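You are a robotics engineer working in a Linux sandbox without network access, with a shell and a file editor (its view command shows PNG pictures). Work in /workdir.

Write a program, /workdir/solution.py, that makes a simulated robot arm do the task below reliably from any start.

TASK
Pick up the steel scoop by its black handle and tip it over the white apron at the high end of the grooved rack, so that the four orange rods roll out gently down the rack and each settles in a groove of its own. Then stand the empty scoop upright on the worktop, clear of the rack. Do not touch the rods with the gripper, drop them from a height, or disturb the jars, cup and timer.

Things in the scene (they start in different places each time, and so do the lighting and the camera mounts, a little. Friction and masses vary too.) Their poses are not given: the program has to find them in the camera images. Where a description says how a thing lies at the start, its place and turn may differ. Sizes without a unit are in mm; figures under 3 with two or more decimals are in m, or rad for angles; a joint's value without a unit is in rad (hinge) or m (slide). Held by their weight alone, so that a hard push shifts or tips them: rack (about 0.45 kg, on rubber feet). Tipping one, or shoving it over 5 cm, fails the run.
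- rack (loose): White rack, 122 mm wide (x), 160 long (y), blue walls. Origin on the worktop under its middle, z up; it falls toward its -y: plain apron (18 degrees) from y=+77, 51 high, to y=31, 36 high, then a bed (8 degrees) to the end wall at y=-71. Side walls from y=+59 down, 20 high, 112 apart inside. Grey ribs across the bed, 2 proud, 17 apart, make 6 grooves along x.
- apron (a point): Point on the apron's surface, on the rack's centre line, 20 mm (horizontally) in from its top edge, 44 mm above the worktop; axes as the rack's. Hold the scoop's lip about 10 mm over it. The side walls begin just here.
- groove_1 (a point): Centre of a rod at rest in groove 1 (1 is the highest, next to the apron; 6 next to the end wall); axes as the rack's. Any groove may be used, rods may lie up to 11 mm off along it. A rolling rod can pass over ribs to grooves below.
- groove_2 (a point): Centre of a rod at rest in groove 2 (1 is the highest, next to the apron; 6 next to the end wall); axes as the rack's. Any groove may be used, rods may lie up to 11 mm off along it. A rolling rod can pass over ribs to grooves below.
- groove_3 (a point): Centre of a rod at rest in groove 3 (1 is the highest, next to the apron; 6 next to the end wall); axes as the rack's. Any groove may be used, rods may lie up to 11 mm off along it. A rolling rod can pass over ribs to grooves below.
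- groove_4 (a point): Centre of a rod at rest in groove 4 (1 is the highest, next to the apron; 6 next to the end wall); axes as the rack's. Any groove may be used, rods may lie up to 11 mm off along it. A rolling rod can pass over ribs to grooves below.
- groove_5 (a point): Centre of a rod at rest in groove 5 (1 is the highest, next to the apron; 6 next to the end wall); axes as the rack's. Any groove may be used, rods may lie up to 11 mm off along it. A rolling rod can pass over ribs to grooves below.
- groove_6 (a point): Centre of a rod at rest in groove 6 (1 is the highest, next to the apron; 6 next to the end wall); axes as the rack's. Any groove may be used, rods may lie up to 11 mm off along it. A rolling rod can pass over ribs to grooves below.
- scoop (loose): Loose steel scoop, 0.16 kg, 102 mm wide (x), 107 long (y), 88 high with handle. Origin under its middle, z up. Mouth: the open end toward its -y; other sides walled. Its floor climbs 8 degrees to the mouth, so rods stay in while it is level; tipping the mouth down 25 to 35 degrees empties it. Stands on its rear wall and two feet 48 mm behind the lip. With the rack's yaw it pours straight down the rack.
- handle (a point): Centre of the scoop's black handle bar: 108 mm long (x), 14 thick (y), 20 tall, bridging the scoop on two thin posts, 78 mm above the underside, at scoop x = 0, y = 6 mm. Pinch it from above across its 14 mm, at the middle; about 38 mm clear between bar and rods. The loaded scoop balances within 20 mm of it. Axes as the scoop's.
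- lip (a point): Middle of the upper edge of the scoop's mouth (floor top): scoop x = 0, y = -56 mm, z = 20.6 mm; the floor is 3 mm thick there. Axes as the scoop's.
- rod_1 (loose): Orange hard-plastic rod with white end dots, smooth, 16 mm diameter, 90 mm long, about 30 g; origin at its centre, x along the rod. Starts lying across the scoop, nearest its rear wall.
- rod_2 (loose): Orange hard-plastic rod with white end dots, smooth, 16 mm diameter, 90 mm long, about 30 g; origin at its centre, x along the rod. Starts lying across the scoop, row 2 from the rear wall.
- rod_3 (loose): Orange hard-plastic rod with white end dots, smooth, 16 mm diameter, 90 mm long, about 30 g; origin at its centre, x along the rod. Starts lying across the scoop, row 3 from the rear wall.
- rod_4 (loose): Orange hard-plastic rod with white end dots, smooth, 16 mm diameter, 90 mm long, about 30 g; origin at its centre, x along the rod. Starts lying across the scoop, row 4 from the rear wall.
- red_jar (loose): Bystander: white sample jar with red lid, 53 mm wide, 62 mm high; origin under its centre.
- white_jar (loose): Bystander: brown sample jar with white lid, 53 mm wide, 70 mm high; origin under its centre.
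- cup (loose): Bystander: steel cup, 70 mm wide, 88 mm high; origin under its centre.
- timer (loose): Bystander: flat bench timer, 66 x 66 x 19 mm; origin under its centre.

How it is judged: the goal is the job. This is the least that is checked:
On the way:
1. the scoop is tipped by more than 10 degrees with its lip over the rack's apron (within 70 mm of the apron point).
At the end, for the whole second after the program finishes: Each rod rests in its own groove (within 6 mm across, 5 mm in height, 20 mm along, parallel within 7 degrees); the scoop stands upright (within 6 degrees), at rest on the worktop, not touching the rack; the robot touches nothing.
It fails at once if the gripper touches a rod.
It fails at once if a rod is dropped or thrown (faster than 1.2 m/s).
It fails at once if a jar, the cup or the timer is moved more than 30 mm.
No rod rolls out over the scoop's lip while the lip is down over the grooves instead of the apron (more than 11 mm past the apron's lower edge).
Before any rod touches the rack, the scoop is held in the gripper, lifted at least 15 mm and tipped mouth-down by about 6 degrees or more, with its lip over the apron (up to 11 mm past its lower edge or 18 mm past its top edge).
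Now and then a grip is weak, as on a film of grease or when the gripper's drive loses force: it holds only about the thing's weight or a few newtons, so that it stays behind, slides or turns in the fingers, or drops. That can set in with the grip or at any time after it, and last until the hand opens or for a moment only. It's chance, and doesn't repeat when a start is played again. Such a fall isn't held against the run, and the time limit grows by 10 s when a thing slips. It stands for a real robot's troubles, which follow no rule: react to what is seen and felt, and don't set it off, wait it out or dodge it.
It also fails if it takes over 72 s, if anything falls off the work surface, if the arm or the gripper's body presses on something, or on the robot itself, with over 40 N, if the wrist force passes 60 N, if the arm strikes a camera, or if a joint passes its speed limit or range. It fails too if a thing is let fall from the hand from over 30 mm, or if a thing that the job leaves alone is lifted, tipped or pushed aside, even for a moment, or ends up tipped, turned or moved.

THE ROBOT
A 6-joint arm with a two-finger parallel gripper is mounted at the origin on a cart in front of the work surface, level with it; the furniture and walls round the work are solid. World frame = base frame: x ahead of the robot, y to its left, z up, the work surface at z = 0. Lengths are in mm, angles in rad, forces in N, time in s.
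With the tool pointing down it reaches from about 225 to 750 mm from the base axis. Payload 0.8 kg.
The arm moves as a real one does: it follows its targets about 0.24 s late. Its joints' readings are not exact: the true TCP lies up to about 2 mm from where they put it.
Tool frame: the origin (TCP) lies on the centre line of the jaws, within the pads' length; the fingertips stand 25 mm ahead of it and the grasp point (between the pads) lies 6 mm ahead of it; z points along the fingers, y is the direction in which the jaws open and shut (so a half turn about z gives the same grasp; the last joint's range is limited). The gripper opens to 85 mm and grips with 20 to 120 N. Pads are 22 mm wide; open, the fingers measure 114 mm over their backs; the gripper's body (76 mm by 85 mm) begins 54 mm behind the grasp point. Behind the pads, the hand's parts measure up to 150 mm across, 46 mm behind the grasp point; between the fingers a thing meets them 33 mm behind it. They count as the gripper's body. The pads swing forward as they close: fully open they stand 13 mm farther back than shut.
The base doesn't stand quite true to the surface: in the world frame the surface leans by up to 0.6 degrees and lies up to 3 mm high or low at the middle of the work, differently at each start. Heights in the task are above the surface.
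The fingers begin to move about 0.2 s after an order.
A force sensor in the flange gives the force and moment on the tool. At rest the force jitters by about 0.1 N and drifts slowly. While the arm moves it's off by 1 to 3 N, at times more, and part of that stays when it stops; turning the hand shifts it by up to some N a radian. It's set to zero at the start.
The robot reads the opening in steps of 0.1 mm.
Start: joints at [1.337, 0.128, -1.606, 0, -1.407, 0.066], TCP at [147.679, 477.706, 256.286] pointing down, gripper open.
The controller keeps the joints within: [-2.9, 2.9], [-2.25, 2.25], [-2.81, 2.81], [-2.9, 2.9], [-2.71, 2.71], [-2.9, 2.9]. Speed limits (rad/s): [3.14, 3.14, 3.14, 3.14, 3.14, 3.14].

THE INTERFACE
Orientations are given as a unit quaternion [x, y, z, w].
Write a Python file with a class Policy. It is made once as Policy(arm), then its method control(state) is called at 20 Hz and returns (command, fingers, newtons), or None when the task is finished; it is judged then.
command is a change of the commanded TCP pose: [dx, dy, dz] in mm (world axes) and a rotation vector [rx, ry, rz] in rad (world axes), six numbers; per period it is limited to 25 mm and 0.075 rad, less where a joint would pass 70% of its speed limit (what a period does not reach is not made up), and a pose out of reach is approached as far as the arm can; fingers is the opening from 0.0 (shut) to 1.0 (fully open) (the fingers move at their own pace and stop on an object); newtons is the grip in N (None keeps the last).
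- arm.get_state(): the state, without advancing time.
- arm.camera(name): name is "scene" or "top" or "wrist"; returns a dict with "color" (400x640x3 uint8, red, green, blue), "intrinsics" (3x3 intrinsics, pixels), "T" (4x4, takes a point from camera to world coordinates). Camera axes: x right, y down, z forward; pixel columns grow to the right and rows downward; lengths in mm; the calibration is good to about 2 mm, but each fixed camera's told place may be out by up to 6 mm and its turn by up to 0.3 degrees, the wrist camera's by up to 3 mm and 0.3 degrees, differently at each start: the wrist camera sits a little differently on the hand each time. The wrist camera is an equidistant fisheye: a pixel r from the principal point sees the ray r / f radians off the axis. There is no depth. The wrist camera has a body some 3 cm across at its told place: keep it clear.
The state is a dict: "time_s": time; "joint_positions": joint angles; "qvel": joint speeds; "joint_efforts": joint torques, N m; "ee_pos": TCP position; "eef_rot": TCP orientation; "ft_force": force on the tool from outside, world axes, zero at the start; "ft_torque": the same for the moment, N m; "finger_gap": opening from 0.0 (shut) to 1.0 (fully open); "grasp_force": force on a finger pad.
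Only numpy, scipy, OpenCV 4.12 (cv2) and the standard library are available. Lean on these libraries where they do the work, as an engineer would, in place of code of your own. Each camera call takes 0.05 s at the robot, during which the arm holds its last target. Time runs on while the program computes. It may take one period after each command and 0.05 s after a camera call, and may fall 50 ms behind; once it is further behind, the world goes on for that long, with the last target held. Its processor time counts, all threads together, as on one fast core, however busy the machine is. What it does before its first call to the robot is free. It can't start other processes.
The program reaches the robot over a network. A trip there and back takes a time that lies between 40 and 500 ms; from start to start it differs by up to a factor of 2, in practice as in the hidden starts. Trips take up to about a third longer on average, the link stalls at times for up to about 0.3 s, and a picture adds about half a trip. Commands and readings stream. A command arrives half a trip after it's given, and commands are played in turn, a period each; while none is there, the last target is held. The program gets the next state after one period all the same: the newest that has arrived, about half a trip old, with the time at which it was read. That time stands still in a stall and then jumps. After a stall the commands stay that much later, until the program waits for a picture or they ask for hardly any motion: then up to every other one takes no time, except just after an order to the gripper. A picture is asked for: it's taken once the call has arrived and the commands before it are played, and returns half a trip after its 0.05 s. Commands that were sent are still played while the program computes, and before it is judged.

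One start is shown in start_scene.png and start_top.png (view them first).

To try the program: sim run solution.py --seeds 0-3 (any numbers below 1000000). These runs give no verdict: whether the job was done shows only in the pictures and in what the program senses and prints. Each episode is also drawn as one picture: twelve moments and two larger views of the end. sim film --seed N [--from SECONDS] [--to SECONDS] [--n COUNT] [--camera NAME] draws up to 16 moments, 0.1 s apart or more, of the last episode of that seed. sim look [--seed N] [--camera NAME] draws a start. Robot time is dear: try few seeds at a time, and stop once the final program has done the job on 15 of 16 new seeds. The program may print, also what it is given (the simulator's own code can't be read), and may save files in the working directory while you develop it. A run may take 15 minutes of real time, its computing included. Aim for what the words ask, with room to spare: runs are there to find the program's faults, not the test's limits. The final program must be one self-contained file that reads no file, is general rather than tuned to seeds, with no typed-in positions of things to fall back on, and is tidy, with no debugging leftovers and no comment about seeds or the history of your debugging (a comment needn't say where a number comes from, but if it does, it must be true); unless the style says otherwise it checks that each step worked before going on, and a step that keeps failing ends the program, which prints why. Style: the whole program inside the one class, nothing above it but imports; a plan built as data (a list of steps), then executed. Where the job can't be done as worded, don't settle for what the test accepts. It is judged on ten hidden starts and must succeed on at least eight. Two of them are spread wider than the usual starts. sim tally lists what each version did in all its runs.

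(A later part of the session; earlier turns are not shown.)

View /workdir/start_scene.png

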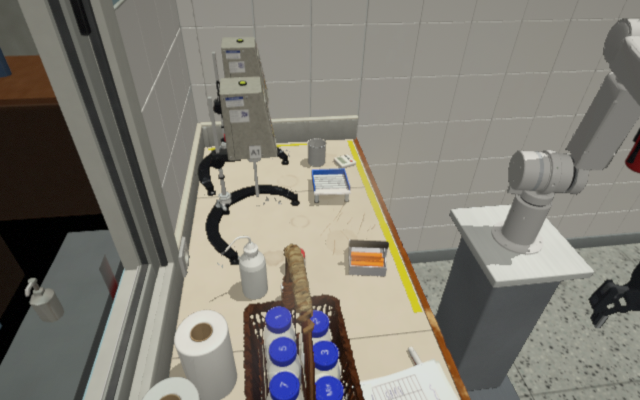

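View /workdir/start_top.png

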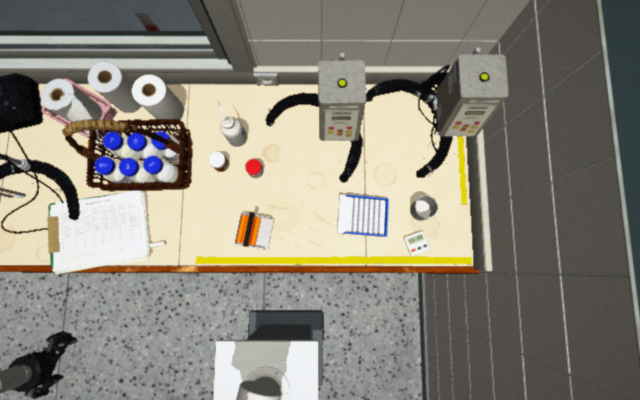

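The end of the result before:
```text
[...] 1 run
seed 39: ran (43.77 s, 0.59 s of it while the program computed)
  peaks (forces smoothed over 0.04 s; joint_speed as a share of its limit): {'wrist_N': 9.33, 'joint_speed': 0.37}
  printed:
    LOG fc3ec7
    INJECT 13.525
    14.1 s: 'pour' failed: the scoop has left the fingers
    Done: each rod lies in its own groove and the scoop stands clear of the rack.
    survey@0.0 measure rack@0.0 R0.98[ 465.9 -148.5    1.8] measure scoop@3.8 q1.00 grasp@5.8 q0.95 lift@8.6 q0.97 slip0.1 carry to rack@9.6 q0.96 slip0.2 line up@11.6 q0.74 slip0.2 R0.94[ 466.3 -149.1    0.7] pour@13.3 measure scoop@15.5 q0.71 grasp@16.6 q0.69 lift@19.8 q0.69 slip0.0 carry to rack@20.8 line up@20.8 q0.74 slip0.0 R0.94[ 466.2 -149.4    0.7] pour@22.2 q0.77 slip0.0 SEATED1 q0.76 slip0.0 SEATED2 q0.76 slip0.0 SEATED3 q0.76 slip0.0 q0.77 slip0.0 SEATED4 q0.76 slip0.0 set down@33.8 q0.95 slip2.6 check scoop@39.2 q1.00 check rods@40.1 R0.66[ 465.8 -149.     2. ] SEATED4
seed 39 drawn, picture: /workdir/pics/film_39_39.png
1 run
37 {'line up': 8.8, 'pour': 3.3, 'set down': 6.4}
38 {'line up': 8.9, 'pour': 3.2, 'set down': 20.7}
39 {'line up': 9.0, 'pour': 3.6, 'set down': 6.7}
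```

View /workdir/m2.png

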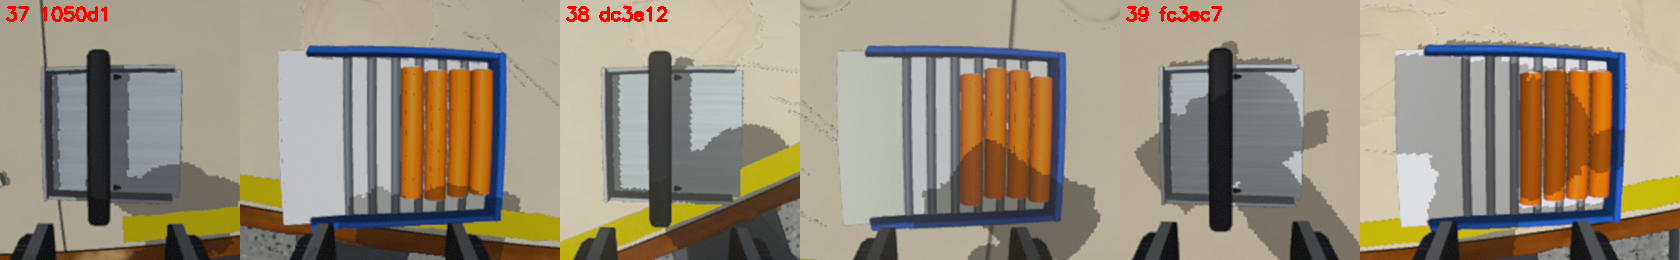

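```bash
cd /workdir; sed -n 1,400p solution.py; awk 'length>125' solution.py; wc -l solution.py
```

```text
import itertools

import cv2
import numpy as np
from scipy import ndimage
from scipy.optimize import least_squares
from scipy.spatial.transform import Rotation


class Policy:
    """Pours four rods from a scoop into a grooved rack, then stands the scoop down.

    The top camera finds things roughly; the wrist camera measures them by fitting edge models.
    Poses are 4x4 matrices in mm. Steps are generators that yield one command per period and
    raise StepFailed when their check does not hold.
    """

    PERIOD = 0.05
    MAX_FAILURES = 4        # of one step, before the program gives up

    GRIP_N = 80.0
    WEAK_GRIP_N = 30.0
    CONTACT_N = 15.0        # a change of wrist force that stops a move
    SLIP_ON_WAY = 4.0       # slip in the fingers at which the scoop is put back and gripped afresh
    SLIP_AT_RACK = 9.0
    FULL_GAP = 85.0
    HANDLE_GAP = (8.0, 20.0)
    OPEN = 0.6
    GRASP_AHEAD = 6.0       # grasp point ahead of the TCP
    HAND_ROW = 250          # the fingers show below this row of the wrist picture

    HANDLE = np.array([0.0, 6.0, 78.0])
    LIP = np.array([0.0, -56.0, 20.6])
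    GROOVE_Y = 21.4 - 16.83 * np.arange(6)
    ROD_RADIUS = 8.0
    ROD_COUNT = 4
    JAR_RADIUS = 26.5
    JAR_HEIGHT = 70.0

    CARRY_HEIGHT = 20.0     # low, so that a scoop that slips keeps its rods
    CARRY_SPEED = 190.0
    NEAR_RACK_SPEED = 80.0
    RAMP = 0.35             # steepest slope of a carry, so that the lagging arm cuts no corner
    LIP_Y = 62.0            # the lip's place on the rack while pouring
    LIP_HEIGHTS = ((0.0, 6.0, 11.0, 18.0), (66.0, 59.5, 56.5, 55.5))  # tips in degrees, heights of the lip

    # The scoop's feet stand slightly proud of its floor and hold the rear rods back. Freed by a steep tip,
    # they leave in a fast bunch and can ride up on each other. So the tip stays shallow if it can: rods that
    # lean on each other are jiggled over the feet, and a lone one is rocked back to take a run at them.
    POUR_TIPS = (12.0, 13.5, 17.0, 25.0, 33.0)  # degrees, one a round until the scoop is empty
    REST_TIP = 3.0
    TIP_RATE = 14.0                 # degrees a second
    JIGGLES = (16.0, 19.0, 22.0)    # commanded stroke along the rack; the arm smooths it to less
    JIGGLE_SHAPE = (-1, -1, 0, 1, 1, 0)
    ROLLING_TIME = 1.4

    # Templates seen from above: layers of (mask, height, boxes), a box being (half width, y0, y1, weight).
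    RACK_TEMPLATE = [("blue", 44, [(64, -81, 57, 1.3), (52, -67, 57, -1.5), (78, -95, 75, -0.3)]),
                     ("dark", 35, [(50, -65, 75, -1.0)])]
    HANDLE_TEMPLATE = [("dark", 84, [(54, -1, 13, 1.0), (62, -13, 25, -0.35)])]
    SCOOP_TEMPLATE = HANDLE_TEMPLATE + [("orange", 20, [(45, -16, 48, 1.5), (57, -40, 60, -0.5)])]

    # Degrees of freedom of a fit, out of a thing's own x, y, z and the turns about them.
    UPRIGHT = (0, 1, 2, 5)
    ANY_POSE = (0, 1, 2, 3, 4, 5)
    GOOD_FIT = 0.5          # share of a model's outline that must lie on edges

    class StepFailed(Exception):
        """A step did not achieve what it is for."""

    def __init__(self, arm):
        self.arm = arm
        self.rack_model = self.build_rack()
        self.scoop_model = self.build_scoop()
        self.underside = np.array([(x, y, z) for x in np.linspace(-51, 51, 7)
                                   for y, z in ((-56, 17.6), (-40, 15), (-24, 13), (-8, 0), (12, 0), (32, 0), (51, 0))])
        self.state = None
        self.target = None      # commanded tool pose
        self.fingers = 1.0
        self.mount = None       # wrist camera in the tool frame
        self.rack = None
        self.scoop = None       # where the scoop was last seen or left
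        self.home = None        # where the scoop stood at the start, a place known to be free
        self.jars = []
        self.hold = None        # scoop in the tool frame while it is gripped
        self.first_hold = None  # the same, just after gripping
        self.emptied = False
        self.plan = self.build_plan()
        self.runner = self.execute()

    def control(self, state):
        self.state = state
        return next(self.runner, None)

    # ------------------------------------------------------------------ plan

    def build_plan(self):
        """After a failure the hand is freed and the plan resumes at the step named by "retry"."""
        def loaded():
            return not self.emptied

        def unfinished():
            return not (self.emptied and self.stands_clear())

        def holding():
            return self.hold is not None

        return [
            {"name": "survey", "do": self.survey, "retry": "survey"},
            {"name": "measure rack", "do": self.measure_rack, "retry": "measure rack"},
            {"name": "measure scoop", "do": self.measure_scoop, "retry": "measure scoop"},
            {"name": "grasp", "do": self.grasp, "if": unfinished, "retry": "measure scoop"},
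            {"name": "lift", "do": self.lift, "if": holding, "retry": "measure scoop"},
            {"name": "carry to rack", "do": self.carry_to_rack, "if": loaded, "retry": "measure scoop"},
            {"name": "line up", "do": self.line_up, "if": loaded, "retry": "measure scoop"},
            {"name": "pour", "do": self.pour, "if": loaded, "retry": "measure scoop"},
            {"name": "set down", "do": self.set_down, "if": holding, "retry": "measure scoop"},
            {"name": "check scoop", "do": self.check_scoop, "retry": "measure scoop"},
            {"name": "check rods", "do": self.check_rods, "retry": "check rods"},
        ]

    def execute(self):
        self.target = self.tool()
        names = [step["name"] for step in self.plan]
        failures = dict.fromkeys(names, 0)
        index = 0
        while index < len(self.plan):
            step = self.plan[index]
            try:
                if "if" not in step or step["if"]():
                    yield from step["do"]()
                index += 1
            except self.StepFailed as reason:
                print(f"{self.state['time_s']:.1f} s: '{step['name']}' failed: {reason}")
                failures[step["name"]] += 1
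                yield from self.free_hand()
                if failures[step["name"]] == self.MAX_FAILURES:
                    print(f"Giving up: '{step['name']}' keeps failing: {reason}")
                    return
                index = names.index(step["retry"])
        print("Done: each rod lies in its own groove and the scoop stands clear of the rack.")

    def require(self, condition, reason):
        if not condition:
            raise self.StepFailed(reason)

    # ------------------------------------------------------------------ steps

    def survey(self):
        yield from self.wait(self.PERIOD)
        self.mount = np.linalg.inv(self.tool()) @ self.picture("wrist")["T"]
        cam = self.picture("top")
        in_reach = self.grid((475, 0), (275, 750), 5.0)
        self.rack, score = self.search(cam, self.RACK_TEMPLATE, in_reach)
        self.require(score > 0.15, "the top camera does not show the rack")
        self.scoop, score = self.search(cam, self.SCOOP_TEMPLATE, in_reach)
        self.require(score > 0.9, "the top camera does not show the scoop")
        self.jars = self.find_jars(cam)

    def measure_rack(self):
        yield from self.move(self.view_pose(self.rack, 155), 450)
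        rack, quality = self.locate_rack(self.picture("wrist"))
        self.require(quality > self.GOOD_FIT, "the wrist camera does not show the rack")
        self.rack = rack

    def measure_scoop(self):
        """Looks again from higher up if the scoop is not found, and from nearer if it has moved far."""
        for height in (165, 205, 165):
            yield from self.move(self.view_pose(self.levelled(self.scoop), height), 400)
            cam = self.picture("wrist")
            scoop, quality = self.locate_scoop(cam)
            if quality > self.GOOD_FIT:
                distance = np.linalg.norm(scoop[:2, 3] - self.scoop[:2, 3])
                self.scoop = scoop
                if distance < 40:
                    break
        self.require(quality > self.GOOD_FIT, "the wrist camera does not show the scoop")
        self.require(self.tilt(self.scoop) < 45, "the scoop has fallen over")
        self.emptied = self.emptied and self.is_empty(cam, self.scoop)
        if self.home is None:
            self.home = self.scoop

    def grasp(self):
        goal = self.facing(self.scoop, self.HANDLE + (0, 0, self.GRASP_AHEAD))
        self.fingers = self.OPEN
        yield from self.move(goal @ self.pose((0, 0, -35)), 200, settle=False)
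        yield from self.move(goal, 80)
        self.fingers = 0.0
        yield from self.wait(0.5)
        yield from self.wait_until(lambda: self.gap() < self.HANDLE_GAP[1], 2.0)
        yield from self.wait(0.2)
        self.hold = planned = np.linalg.inv(goal) @ self.scoop
        self.require(self.handle_in_fingers(), "the fingers did not close on the handle")
        self.require(self.state["grasp_force"] > self.WEAK_GRIP_N, "the grip is weak")
        self.look_at_hold()
        self.first_hold = self.hold
        self.require(self.hold_change(planned, self.hold) < 10, "the handle sits badly in the fingers")

    def lift(self):
        scoop = self.target @ self.hold
        height = max(self.CARRY_HEIGHT, self.shortfall(scoop))
        yield from self.carry([self.raised(scoop, height)], 80)
        self.check_hold(self.SLIP_ON_WAY)

    def carry_to_rack(self):
        """Stops just short of the rack, still low, to check the hold before rising over the apron."""
        clear = self.clear_of_rack(self.pour_pose(0))
        if clear:
            yield from self.travel(clear[-1], self.CARRY_SPEED)
            self.check_hold(self.SLIP_ON_WAY)

    def line_up(self):
        for _ in range(3):
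            goal = self.pour_pose(0)
            yield from self.travel(goal, self.NEAR_RACK_SPEED, land=True)
            cam = self.check_hold(self.SLIP_AT_RACK)
            rack, quality = self.fit(cam, self.rack_model, self.rack, self.UPRIGHT, (6, 4, 3))
            if quality < 0.8:
                rack, quality = max((rack, quality), self.locate_rack(cam), key=lambda fit: fit[1])
            self.require(quality > self.GOOD_FIT, "the rack is not ahead of the scoop")
            self.rack = rack
            if np.linalg.norm(self.difference(goal, self.pour_pose(0))[:3]) < 2.5:
                return
        raise self.StepFailed("the lip does not come to its place over the apron")

    def pour(self):
        start = 0.0
        for tip in self.POUR_TIPS:
            yield from self.turn_about_lip(start, tip)
            left = yield from self.watch_rods()
            for stroke in self.JIGGLES:
                if left < 2:
                    break
                yield from self.jiggle(stroke)
                left = yield from self.watch_rods()
            # The handle can hide a rod while the scoop is tipped; nearly level, it rolls back into view.
            start = self.REST_TIP
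            yield from self.turn_about_lip(tip, start)
            if left:
                yield from self.dwell(0.8)
            cam = self.look_at_hold()
            self.emptied = self.is_empty(cam, self.target @ self.hold)
            if self.emptied:
                return
        raise self.StepFailed("rods stay in the scoop")

    def set_down(self):
        clear = self.clear_of_rack(self.home)
        if clear and not self.is_clear(self.target @ self.hold, 20):
            yield from self.travel(clear[0], self.NEAR_RACK_SPEED)
        yield from self.travel(self.home, self.CARRY_SPEED)
        self.look_at_hold()
        yield from self.carry([self.raised(self.home, 0.5)], 50)
        yield from self.release()

    def check_scoop(self):
        yield from self.measure_scoop()
        self.require(self.emptied, "the scoop is not empty")
        self.require(self.stands_clear(), "the scoop does not stand upright, clear of the rack")

    def check_rods(self):
        yield from self.measure_rack()
        seated = self.count_seated(self.picture("wrist"))
        self.require(seated == self.ROD_COUNT, f"{seated} of {self.ROD_COUNT} rods lie in a groove")

    # ------------------------------------------------------------------ pouring

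    def turn_about_lip(self, start, end):
        tips = np.linspace(start, end, int(abs(end - start) / (self.TIP_RATE * self.PERIOD)) + 2)
        yield from self.stream([self.pour_pose(tip) @ np.linalg.inv(self.hold) for tip in tips], settle=False)

    def jiggle(self, stroke):
        along = np.r_[stroke * self.rack[:3, 1], 0, 0, 0]
        yield from self.stream([self.shifted(self.target, share * along) for share in self.JIGGLE_SHAPE], settle=False)

    def watch_rods(self):
        """Lets the rods roll, then tells how many may still be in the scoop."""
        yield from self.dwell(self.ROLLING_TIME)
        cam = self.check_hold(self.SLIP_AT_RACK)
        left = self.ROD_COUNT - self.count_seated(cam)
        return min(left, 1) if self.is_empty(cam, self.target @ self.hold) else left

    # ------------------------------------------------------------------ holding and letting go

    def gap(self):
        return self.state["finger_gap"] * self.FULL_GAP

    def handle_in_fingers(self):
        return self.HANDLE_GAP[0] < self.gap() < self.HANDLE_GAP[1]

    def hold_change(self, old, new):
        return np.linalg.norm(self.apply(new, self.underside) - self.apply(old, self.underside), axis=1).mean()

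    def look_at_hold(self):
        """Takes a wrist picture, and from it corrects the scoop's pose in the hand."""
        self.require(self.handle_in_fingers(), "the scoop has left the fingers")
        cam = self.picture("wrist")
        tool = cam["T"] @ np.linalg.inv(self.mount)
        guesses = [tool @ self.pose((0, 0, sag)) @ self.hold for sag in (0, 10, 20)]
        scoop, quality = self.best_fit(cam, guesses, 0.6, (8, 5, 3, 3))
        self.require(quality > 0.8 * self.GOOD_FIT, "the scoop is not seen in the hand")
        hold = np.linalg.inv(tool) @ scoop
        if quality > 0.85 or self.hold_change(self.hold, hold) > 3:
            self.hold = hold
        return cam

    def check_hold(self, allowed_slip):
        """A loaded scoop only goes on in a firm grip."""
        cam = self.look_at_hold()
        if not self.emptied:
            slip = self.hold_change(self.first_hold, self.hold)
            self.require(slip < allowed_slip, f"the scoop slipped {slip:.0f} mm in the fingers")
            self.require(self.state["grasp_force"] > self.WEAK_GRIP_N, "the grip is weak")
        return cam

    def release(self):
        self.scoop = self.tool() @ self.hold
        self.hold = None
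        self.fingers = self.OPEN
        yield from self.wait(0.3)
        yield from self.wait_until(lambda: self.gap() > self.OPEN * self.FULL_GAP - 5, 2.0)
        yield from self.move(self.target @ self.pose((0, 0, -45)), 150, settle=False)

    def free_hand(self):
        """Leaves the hand open and above everything, putting the scoop back first if it hangs in the fingers."""
        yield from self.wait(0.3)
        if self.hold is not None:
            on_worktop = self.apply(self.target @ self.hold, self.underside)[:, 2].min() < self.home[2, 3] + 5
            for _ in range(self.MAX_FAILURES):
                if on_worktop or self.hold is None or self.gap() < self.HANDLE_GAP[0]:
                    break
                try:
                    yield from self.set_down()
                except self.StepFailed as reason:
                    print(f"Putting the scoop back: {reason}")
                    yield from self.wait(0.3)
        try:
            if self.hold is not None:
                yield from self.release()
            elif self.target[2, 3] < 120:
                yield from self.move(self.target @ self.pose((0, 0, -45)), 150)
        except self.StepFailed as reason:
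            print(f"Drawing back: {reason}")

    # ------------------------------------------------------------------ where to go

    def facing(self, thing, place, lean=0.0):
        """Tool pose pointing down at a place on a thing, turned so that the last joint has room at the rack."""
        turn = 0.0 if self.rack[:2, 0] @ self.rack[:2, 3] > 0 else np.pi
        return thing @ self.pose(place, rz=turn) @ self.pose((0, 0, 0), ry=-lean) @ self.pose((0, 0, 0), rx=np.pi)

    def view_pose(self, thing, height):
        """Puts the wrist camera, which sits beside the fingers, over the thing."""
        return self.facing(thing, (0, 0, height), lean=0.14) @ self.pose((-45, 0, 0))

    def pour_pose(self, tip):
        """Scoop pose for a tip in degrees, raised if a jar stands under it."""
        lip = (0, self.LIP_Y, np.interp(tip, *self.LIP_HEIGHTS))
        scoop = self.rack @ self.pose(lip, rx=np.radians(tip)) @ self.pose(-self.LIP)
        return self.raised(scoop, self.jar_shortfall(scoop))

    def jar_shortfall(self, scoop):
        """How far the scoop must rise to clear the jars. The safe height falls off steeply around each."""
        points = self.apply(scoop, self.underside)
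        needed = 0.0
        for jar in self.jars:
            outside = (np.linalg.norm(points[:, :2] - jar, axis=1) - self.JAR_RADIUS - 12).clip(0)
            needed = max(needed, np.max(self.rack[2, 3] + self.JAR_HEIGHT + 6 - 4 * outside - points[:, 2]))
        return needed

    def rack_distances(self, scoop):
        """The scoop's underside in the rack's frame, and how far outside the rack's outline each point is."""
        points = self.apply(np.linalg.inv(self.rack) @ scoop, self.underside)
        return points, np.linalg.norm((abs(points[:, :2]) - (61, 80)).clip(0), axis=1)

    def shortfall(self, scoop):
        """How far the scoop must rise to be carried over the worktop, the rack and the jars."""
        points, outside = self.rack_distances(scoop)
        safe = np.interp(points[:, 1], (52, 58), (72, 59)) - 2 * (outside - 8).clip(0)
        return max(np.max(np.maximum(safe, self.CARRY_HEIGHT) - points[:, 2]), self.jar_shortfall(scoop))

    def is_clear(self, scoop, margin):
        return self.rack_distances(scoop)[1].min() > margin

    def clear_of_rack(self, goal):
        """Those poses on the held scoop's way to a goal that are not close to the rack."""
        return [scoop for scoop in self.line(self.target @ self.hold, goal) if self.is_clear(scoop, 20)]

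    def stands_clear(self):
        return self.tilt(self.scoop) < 4 and self.is_clear(self.scoop, 8)

    # ------------------------------------------------------------------ motion

    def tool(self):
        tool = self.pose(self.state["ee_pos"])
        tool[:3, :3] = Rotation.from_quat(self.state["eef_rot"]).as_matrix()
        return tool

    def command(self, target):
        change = self.difference(self.target, target)
        return self.mask_at(cam, "orange", x, y, self.LIP[2] - 0.14 * (y - self.LIP[1]) + self.ROD_RADIUS, scoop).mean() < 0.01
755 solution.py
```

```bash
cd /workdir; python3 - <<'E'
s=open('solution.py').read()
def rep(a,b):
    global s
    assert s.count(a)==1,a
    s=s.replace(a,b)
rep("yield from self.jiggle(stroke)","yield from self.jiggle(tip, stroke)")
rep('''    def jiggle(self, stroke):
''','''    def jiggle(self, tip, stroke):
        centre = self.pour_pose(tip) @ np.linalg.inv(self.hold)
''')
rep("self.shifted(self.target, share * along)","self.shifted(centre, share * along)")
rep('''        return self.mask_at(cam, "orange", x, y, self.LIP[2] - 0.14 * (y - self.LIP[1]) + self.ROD_RADIUS, scoop).mean() < 0.01''','''        floor = self.LIP[2] - np.tan(np.radians(8)) * (y - self.LIP[1])
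        return self.mask_at(cam, "orange", x, y, floor + self.ROD_RADIUS, scoop).mean() < 0.01''')
rep("    OPEN = 0.6\n","    OPEN = 0.6              # finger opening for going round the handle\n")
rep("    HANDLE_GAP = (8.0, 20.0)\n","    HANDLE_GAP = (8.0, 20.0)  # gaps that mean the handle is between the pads\n")
open('solution.py','w').write(s)
E
cat > ends.py <<'E'
import cv2,numpy as np,re,sys
ims=[]
for sd,p in re.findall(r'seed (\d+) drawn, picture: (\S+)',open(sys.argv[1]).read()):
    im=cv2.imread(p)[675:];im=np.hstack([im[100:330,190:420],im[130:360,760:1090]]).copy();cv2.putText(im,sd,(5,20),0,.7,(0,0,255),2);ims.append(im)
while len(ims)%3: ims.append(ims[-1]*0)
cv2.imwrite('m.png',np.vstack([np.hstack(ims[i:i+3]) for i in range(0,len(ims),3)]))
E
sim run solution.py --seeds 5000-5007 > f1.txt; grep -v "drawn\|printed" f1.txt; python3 ends.py f1.txt
```

View /workdir/m.png

```text
seed 5000: ran (50.03 s, 0.39 s of it while the program computed)
  peaks (forces smoothed over 0.04 s; joint_speed as a share of its limit): {'wrist_N': 4.24, 'joint_speed': 0.38}
    12.4 s: 'carry to rack' failed: the scoop slipped 5 mm in the fingers
    Done: each rod lies in its own groove and the scoop stands clear of the rack.
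seed 5001: ran (32.29 s, 0.27 s of it while the program computed)
  peaks (forces smoothed over 0.04 s; joint_speed as a share of its limit): {'wrist_N': 3.26, 'joint_speed': 0.45}
    Done: each rod lies in its own groove and the scoop stands clear of the rack.
seed 5002: ran (33.82 s, 0.32 s of it while the program computed)
  peaks (forces smoothed over 0.04 s; joint_speed as a share of its limit): {'wrist_N': 3.45, 'joint_speed': 0.32}
    Done: each rod lies in its own groove and the scoop stands clear of the rack.
seed 5003: ran (34.18 s, 0.4 s of it while the program computed)
  peaks (forces smoothed over 0.04 s; joint_speed as a share of its limit): {'wrist_N': 5.49, 'joint_speed': 0.4}
    Done: each rod lies in its own groove and the scoop stands clear of the rack.
seed 5004: ran (31.6 s, 0.43 s of it while the program computed)
  peaks (forces smoothed over 0.04 s; joint_speed as a share of its limit): {'wrist_N': 4.11, 'joint_speed': 0.31}
    Done: each rod lies in its own groove and the scoop stands clear of the rack.
seed 5005: ran (39.34 s, 0.39 s of it while the program computed)
  peaks (forces smoothed over 0.04 s; joint_speed as a share of its limit): {'wrist_N': 4.15, 'joint_speed': 0.54}
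    9.7 s: 'lift' failed: the scoop slipped 23 mm in the fingers
    Done: each rod lies in its own groove and the scoop stands clear of the rack.
seed 5006: ran (32.0 s, 0.3 s of it while the program computed)
  peaks (forces smoothed over 0.04 s; joint_speed as a share of its limit): {'wrist_N': 6.33, 'joint_speed': 0.38}
    Done: each rod lies in its own groove and the scoop stands clear of the rack.
seed 5007: ran (37.76 s, 0.37 s of it while the program computed)
  peaks (forces smoothed over 0.04 s; joint_speed as a share of its limit): {'wrist_N': 6.74, 'joint_speed': 0.45}
    Done: each rod lies in its own groove and the scoop stands clear of the rack.
8 run
```

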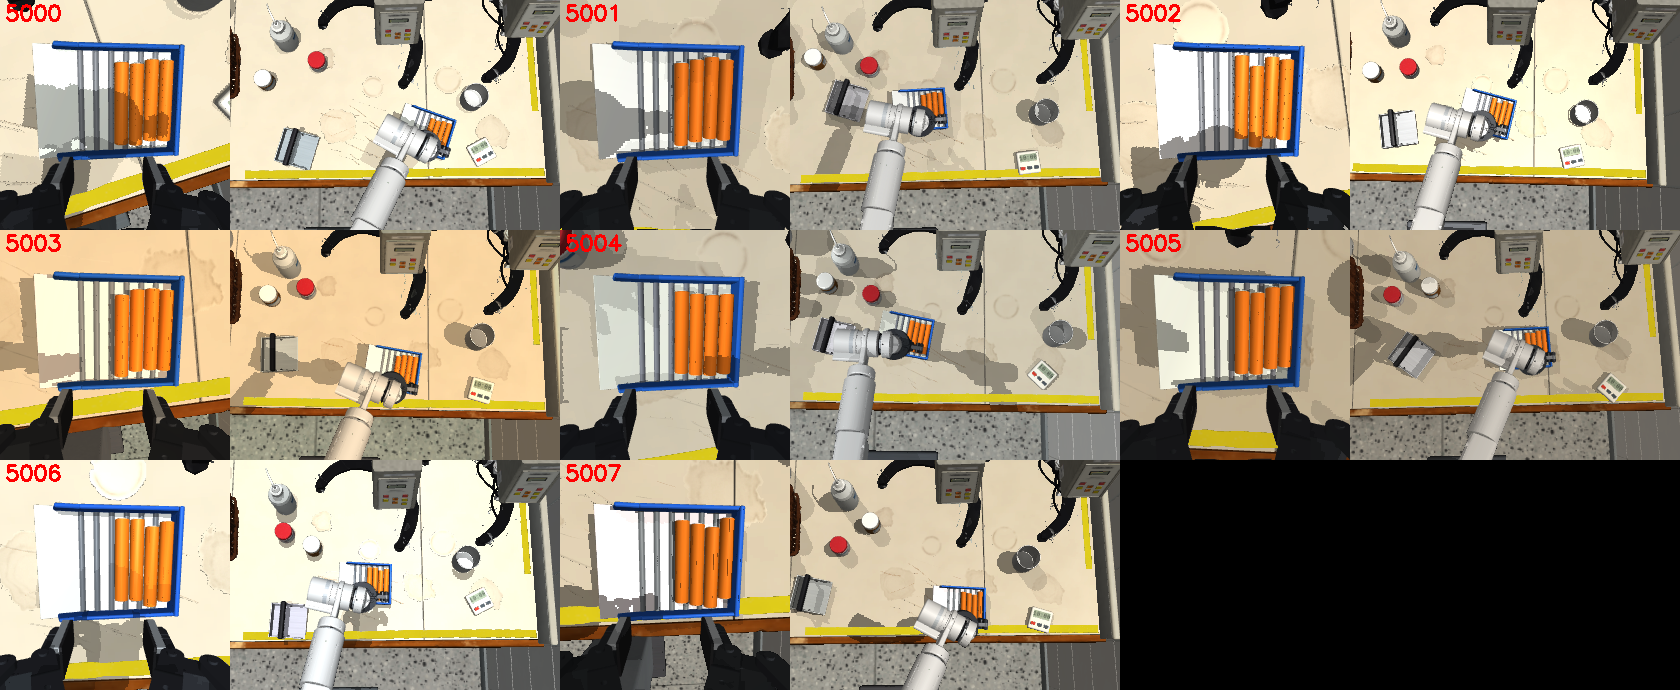

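```bash
cd /workdir; sim run solution.py --seeds 5008-5015 > f2.txt; grep -v "drawn\|printed" f2.txt; python3 ends.py f2.txt
```

View /workdir/m.png

```text
seed 5008: ran (35.28 s, 0.38 s of it while the program computed)
  peaks (forces smoothed over 0.04 s; joint_speed as a share of its limit): {'wrist_N': 4.99, 'joint_speed': 0.46}
    Done: each rod lies in its own groove and the scoop stands clear of the rack.
seed 5009: ran (32.0 s, 0.21 s of it while the program computed)
  peaks (forces smoothed over 0.04 s; joint_speed as a share of its limit): {'wrist_N': 3.3, 'joint_speed': 0.37}
    Done: each rod lies in its own groove and the scoop stands clear of the rack.
seed 5010: ran (33.47 s, 0.33 s of it while the program computed)
  peaks (forces smoothed over 0.04 s; joint_speed as a share of its limit): {'wrist_N': 6.25, 'joint_speed': 0.33}
    9.1 s: 'lift' failed: the scoop slipped 23 mm in the fingers
    Done: each rod lies in its own groove and the scoop stands clear of the rack.
seed 5011: ran (39.61 s, 0.56 s of it while the program computed)
  peaks (forces smoothed over 0.04 s; joint_speed as a share of its limit): {'wrist_N': 3.62, 'joint_speed': 0.46}
    Done: each rod lies in its own groove and the scoop stands clear of the rack.
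seed 5012: ran (34.88 s, 0.28 s of it while the program computed)
  peaks (forces smoothed over 0.04 s; joint_speed as a share of its limit): {'wrist_N': 4.57, 'joint_speed': 0.45}
    Done: each rod lies in its own groove and the scoop stands clear of the rack.
seed 5013: ran (34.09 s, 0.39 s of it while the program computed)
  peaks (forces smoothed over 0.04 s; joint_speed as a share of its limit): {'wrist_N': 7.54, 'joint_speed': 0.4}
    Done: each rod lies in its own groove and the scoop stands clear of the rack.
seed 5014: ran (42.52 s, 0.32 s of it while the program computed)
  peaks (forces smoothed over 0.04 s; joint_speed as a share of its limit): {'wrist_N': 3.27, 'joint_speed': 0.41}
    9.4 s: 'lift' failed: the scoop slipped 20 mm in the fingers
    Done: each rod lies in its own groove and the scoop stands clear of the rack.
seed 5015: ran (34.16 s, 0.43 s of it while the program computed)
  peaks (forces smoothed over 0.04 s; joint_speed as a share of its limit): {'wrist_N': 3.27, 'joint_speed': 0.41}
    Done: each rod lies in its own groove and the scoop stands clear of the rack.
8 run
```

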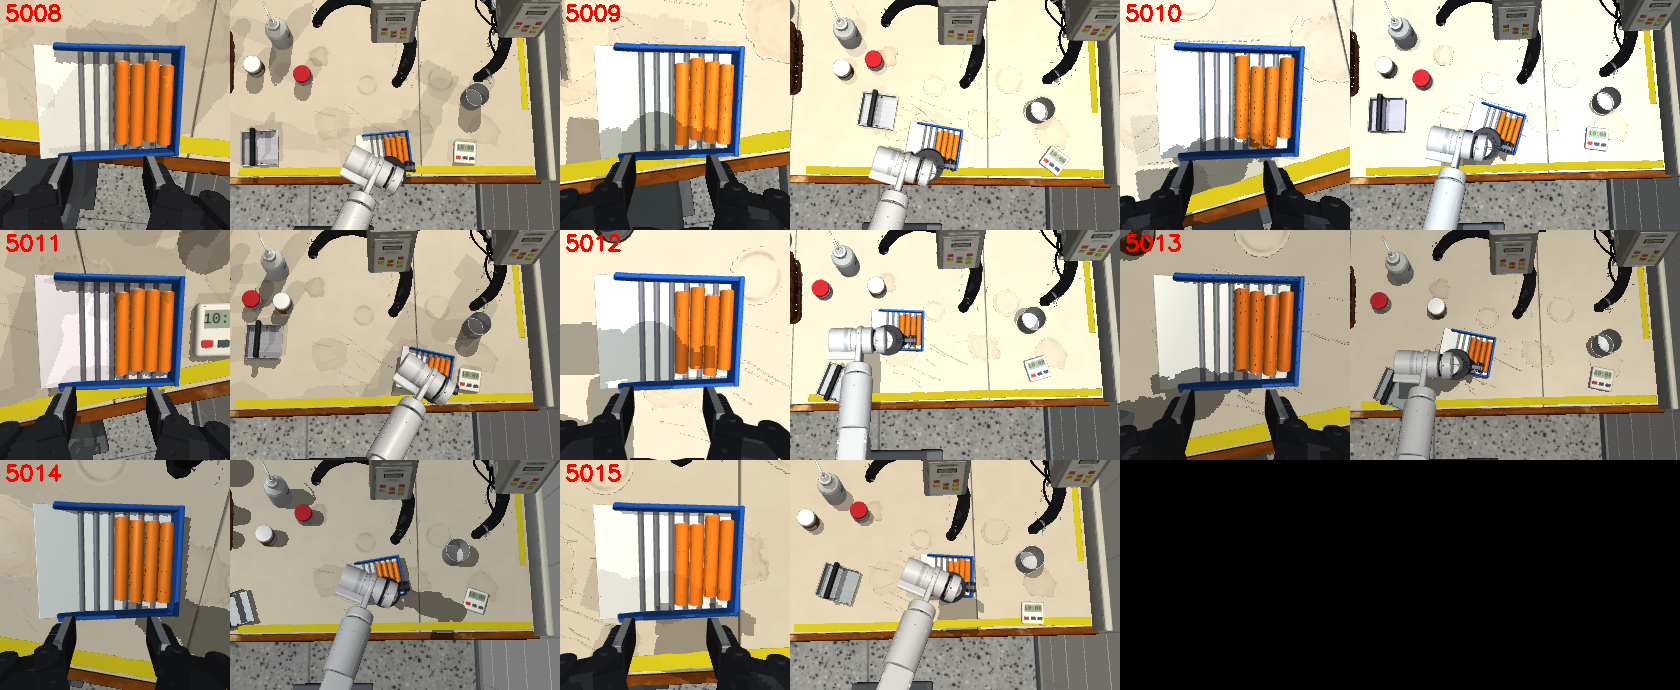

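```bash
cd /workdir; sim tally | tail -40; grep -n "open(\|pickle\|seed" solution.py; mkdir -p dev && mv dev*.py d o*.txt f?.txt m*.png s1.txt t*.py cal.py clr.py dem.py ends.py exp.py inj.py last.py off.py probe.py show.py strip.py vis.py dev/; rm -rf __pycache__; ls
```

```text
versions 1-7: 28 runs
version 8, dev31.py: 1 runs, on seeds 31; peak wrist force 4 N, highest fall 18 mm, largest shift of a thing to be left alone 0 mm
version 9, dev32.py: 1 runs, on seeds 32; peak wrist force 11 N, highest fall 9 mm, largest shift of a thing to be left alone 0 mm
version 10, dev33.py: 1 runs, on seeds 33; peak wrist force 13 N, highest fall 7 mm, largest shift of a thing to be left alone 0 mm
version 11, dev34.py: 1 runs, on seeds 34; peak wrist force 11 N, highest fall 9 mm, largest shift of a thing to be left alone 0 mm
version 12, dev35.py: 1 runs, on seeds 35; peak wrist force 7 N, highest fall 8 mm, largest shift of a thing to be left alone 0 mm
version 13, dev36.py: 1 runs, on seeds 36; peak wrist force 17 N, highest fall 9 mm, largest shift of a thing to be left alone 0 mm
version 14, dev37.py: 1 runs, on seeds 37; peak wrist force 35 N, highest fall 0 mm, largest shift of a thing to be left alone 0 mm
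version 15, dev38.py: 1 runs, on seeds 38; peak wrist force 40 N, highest fall 11 mm, largest shift of a thing to be left alone 0 mm
version 16, dev37.py: 1 runs, on seeds 37; peak wrist force 7 N, highest fall 9 mm, largest shift of a thing to be left alone 0 mm
version 17, dev38.py: 1 runs, on seeds 38; peak wrist force 5 N, highest fall 11 mm, largest shift of a thing to be left alone 0 mm
version 18, dev39.py: 1 runs, on seeds 39; peak wrist force 9 N, highest fall 9 mm, largest shift of a thing to be left alone 0 mm
version 19, solution.py as it stands: 16 runs, on seeds 5000-5015; peak wrist force 8 N, highest fall 11 mm, largest shift of a thing to be left alone 0 mm
dev
pics
solution.py
start_scene.png
start_top.png
```

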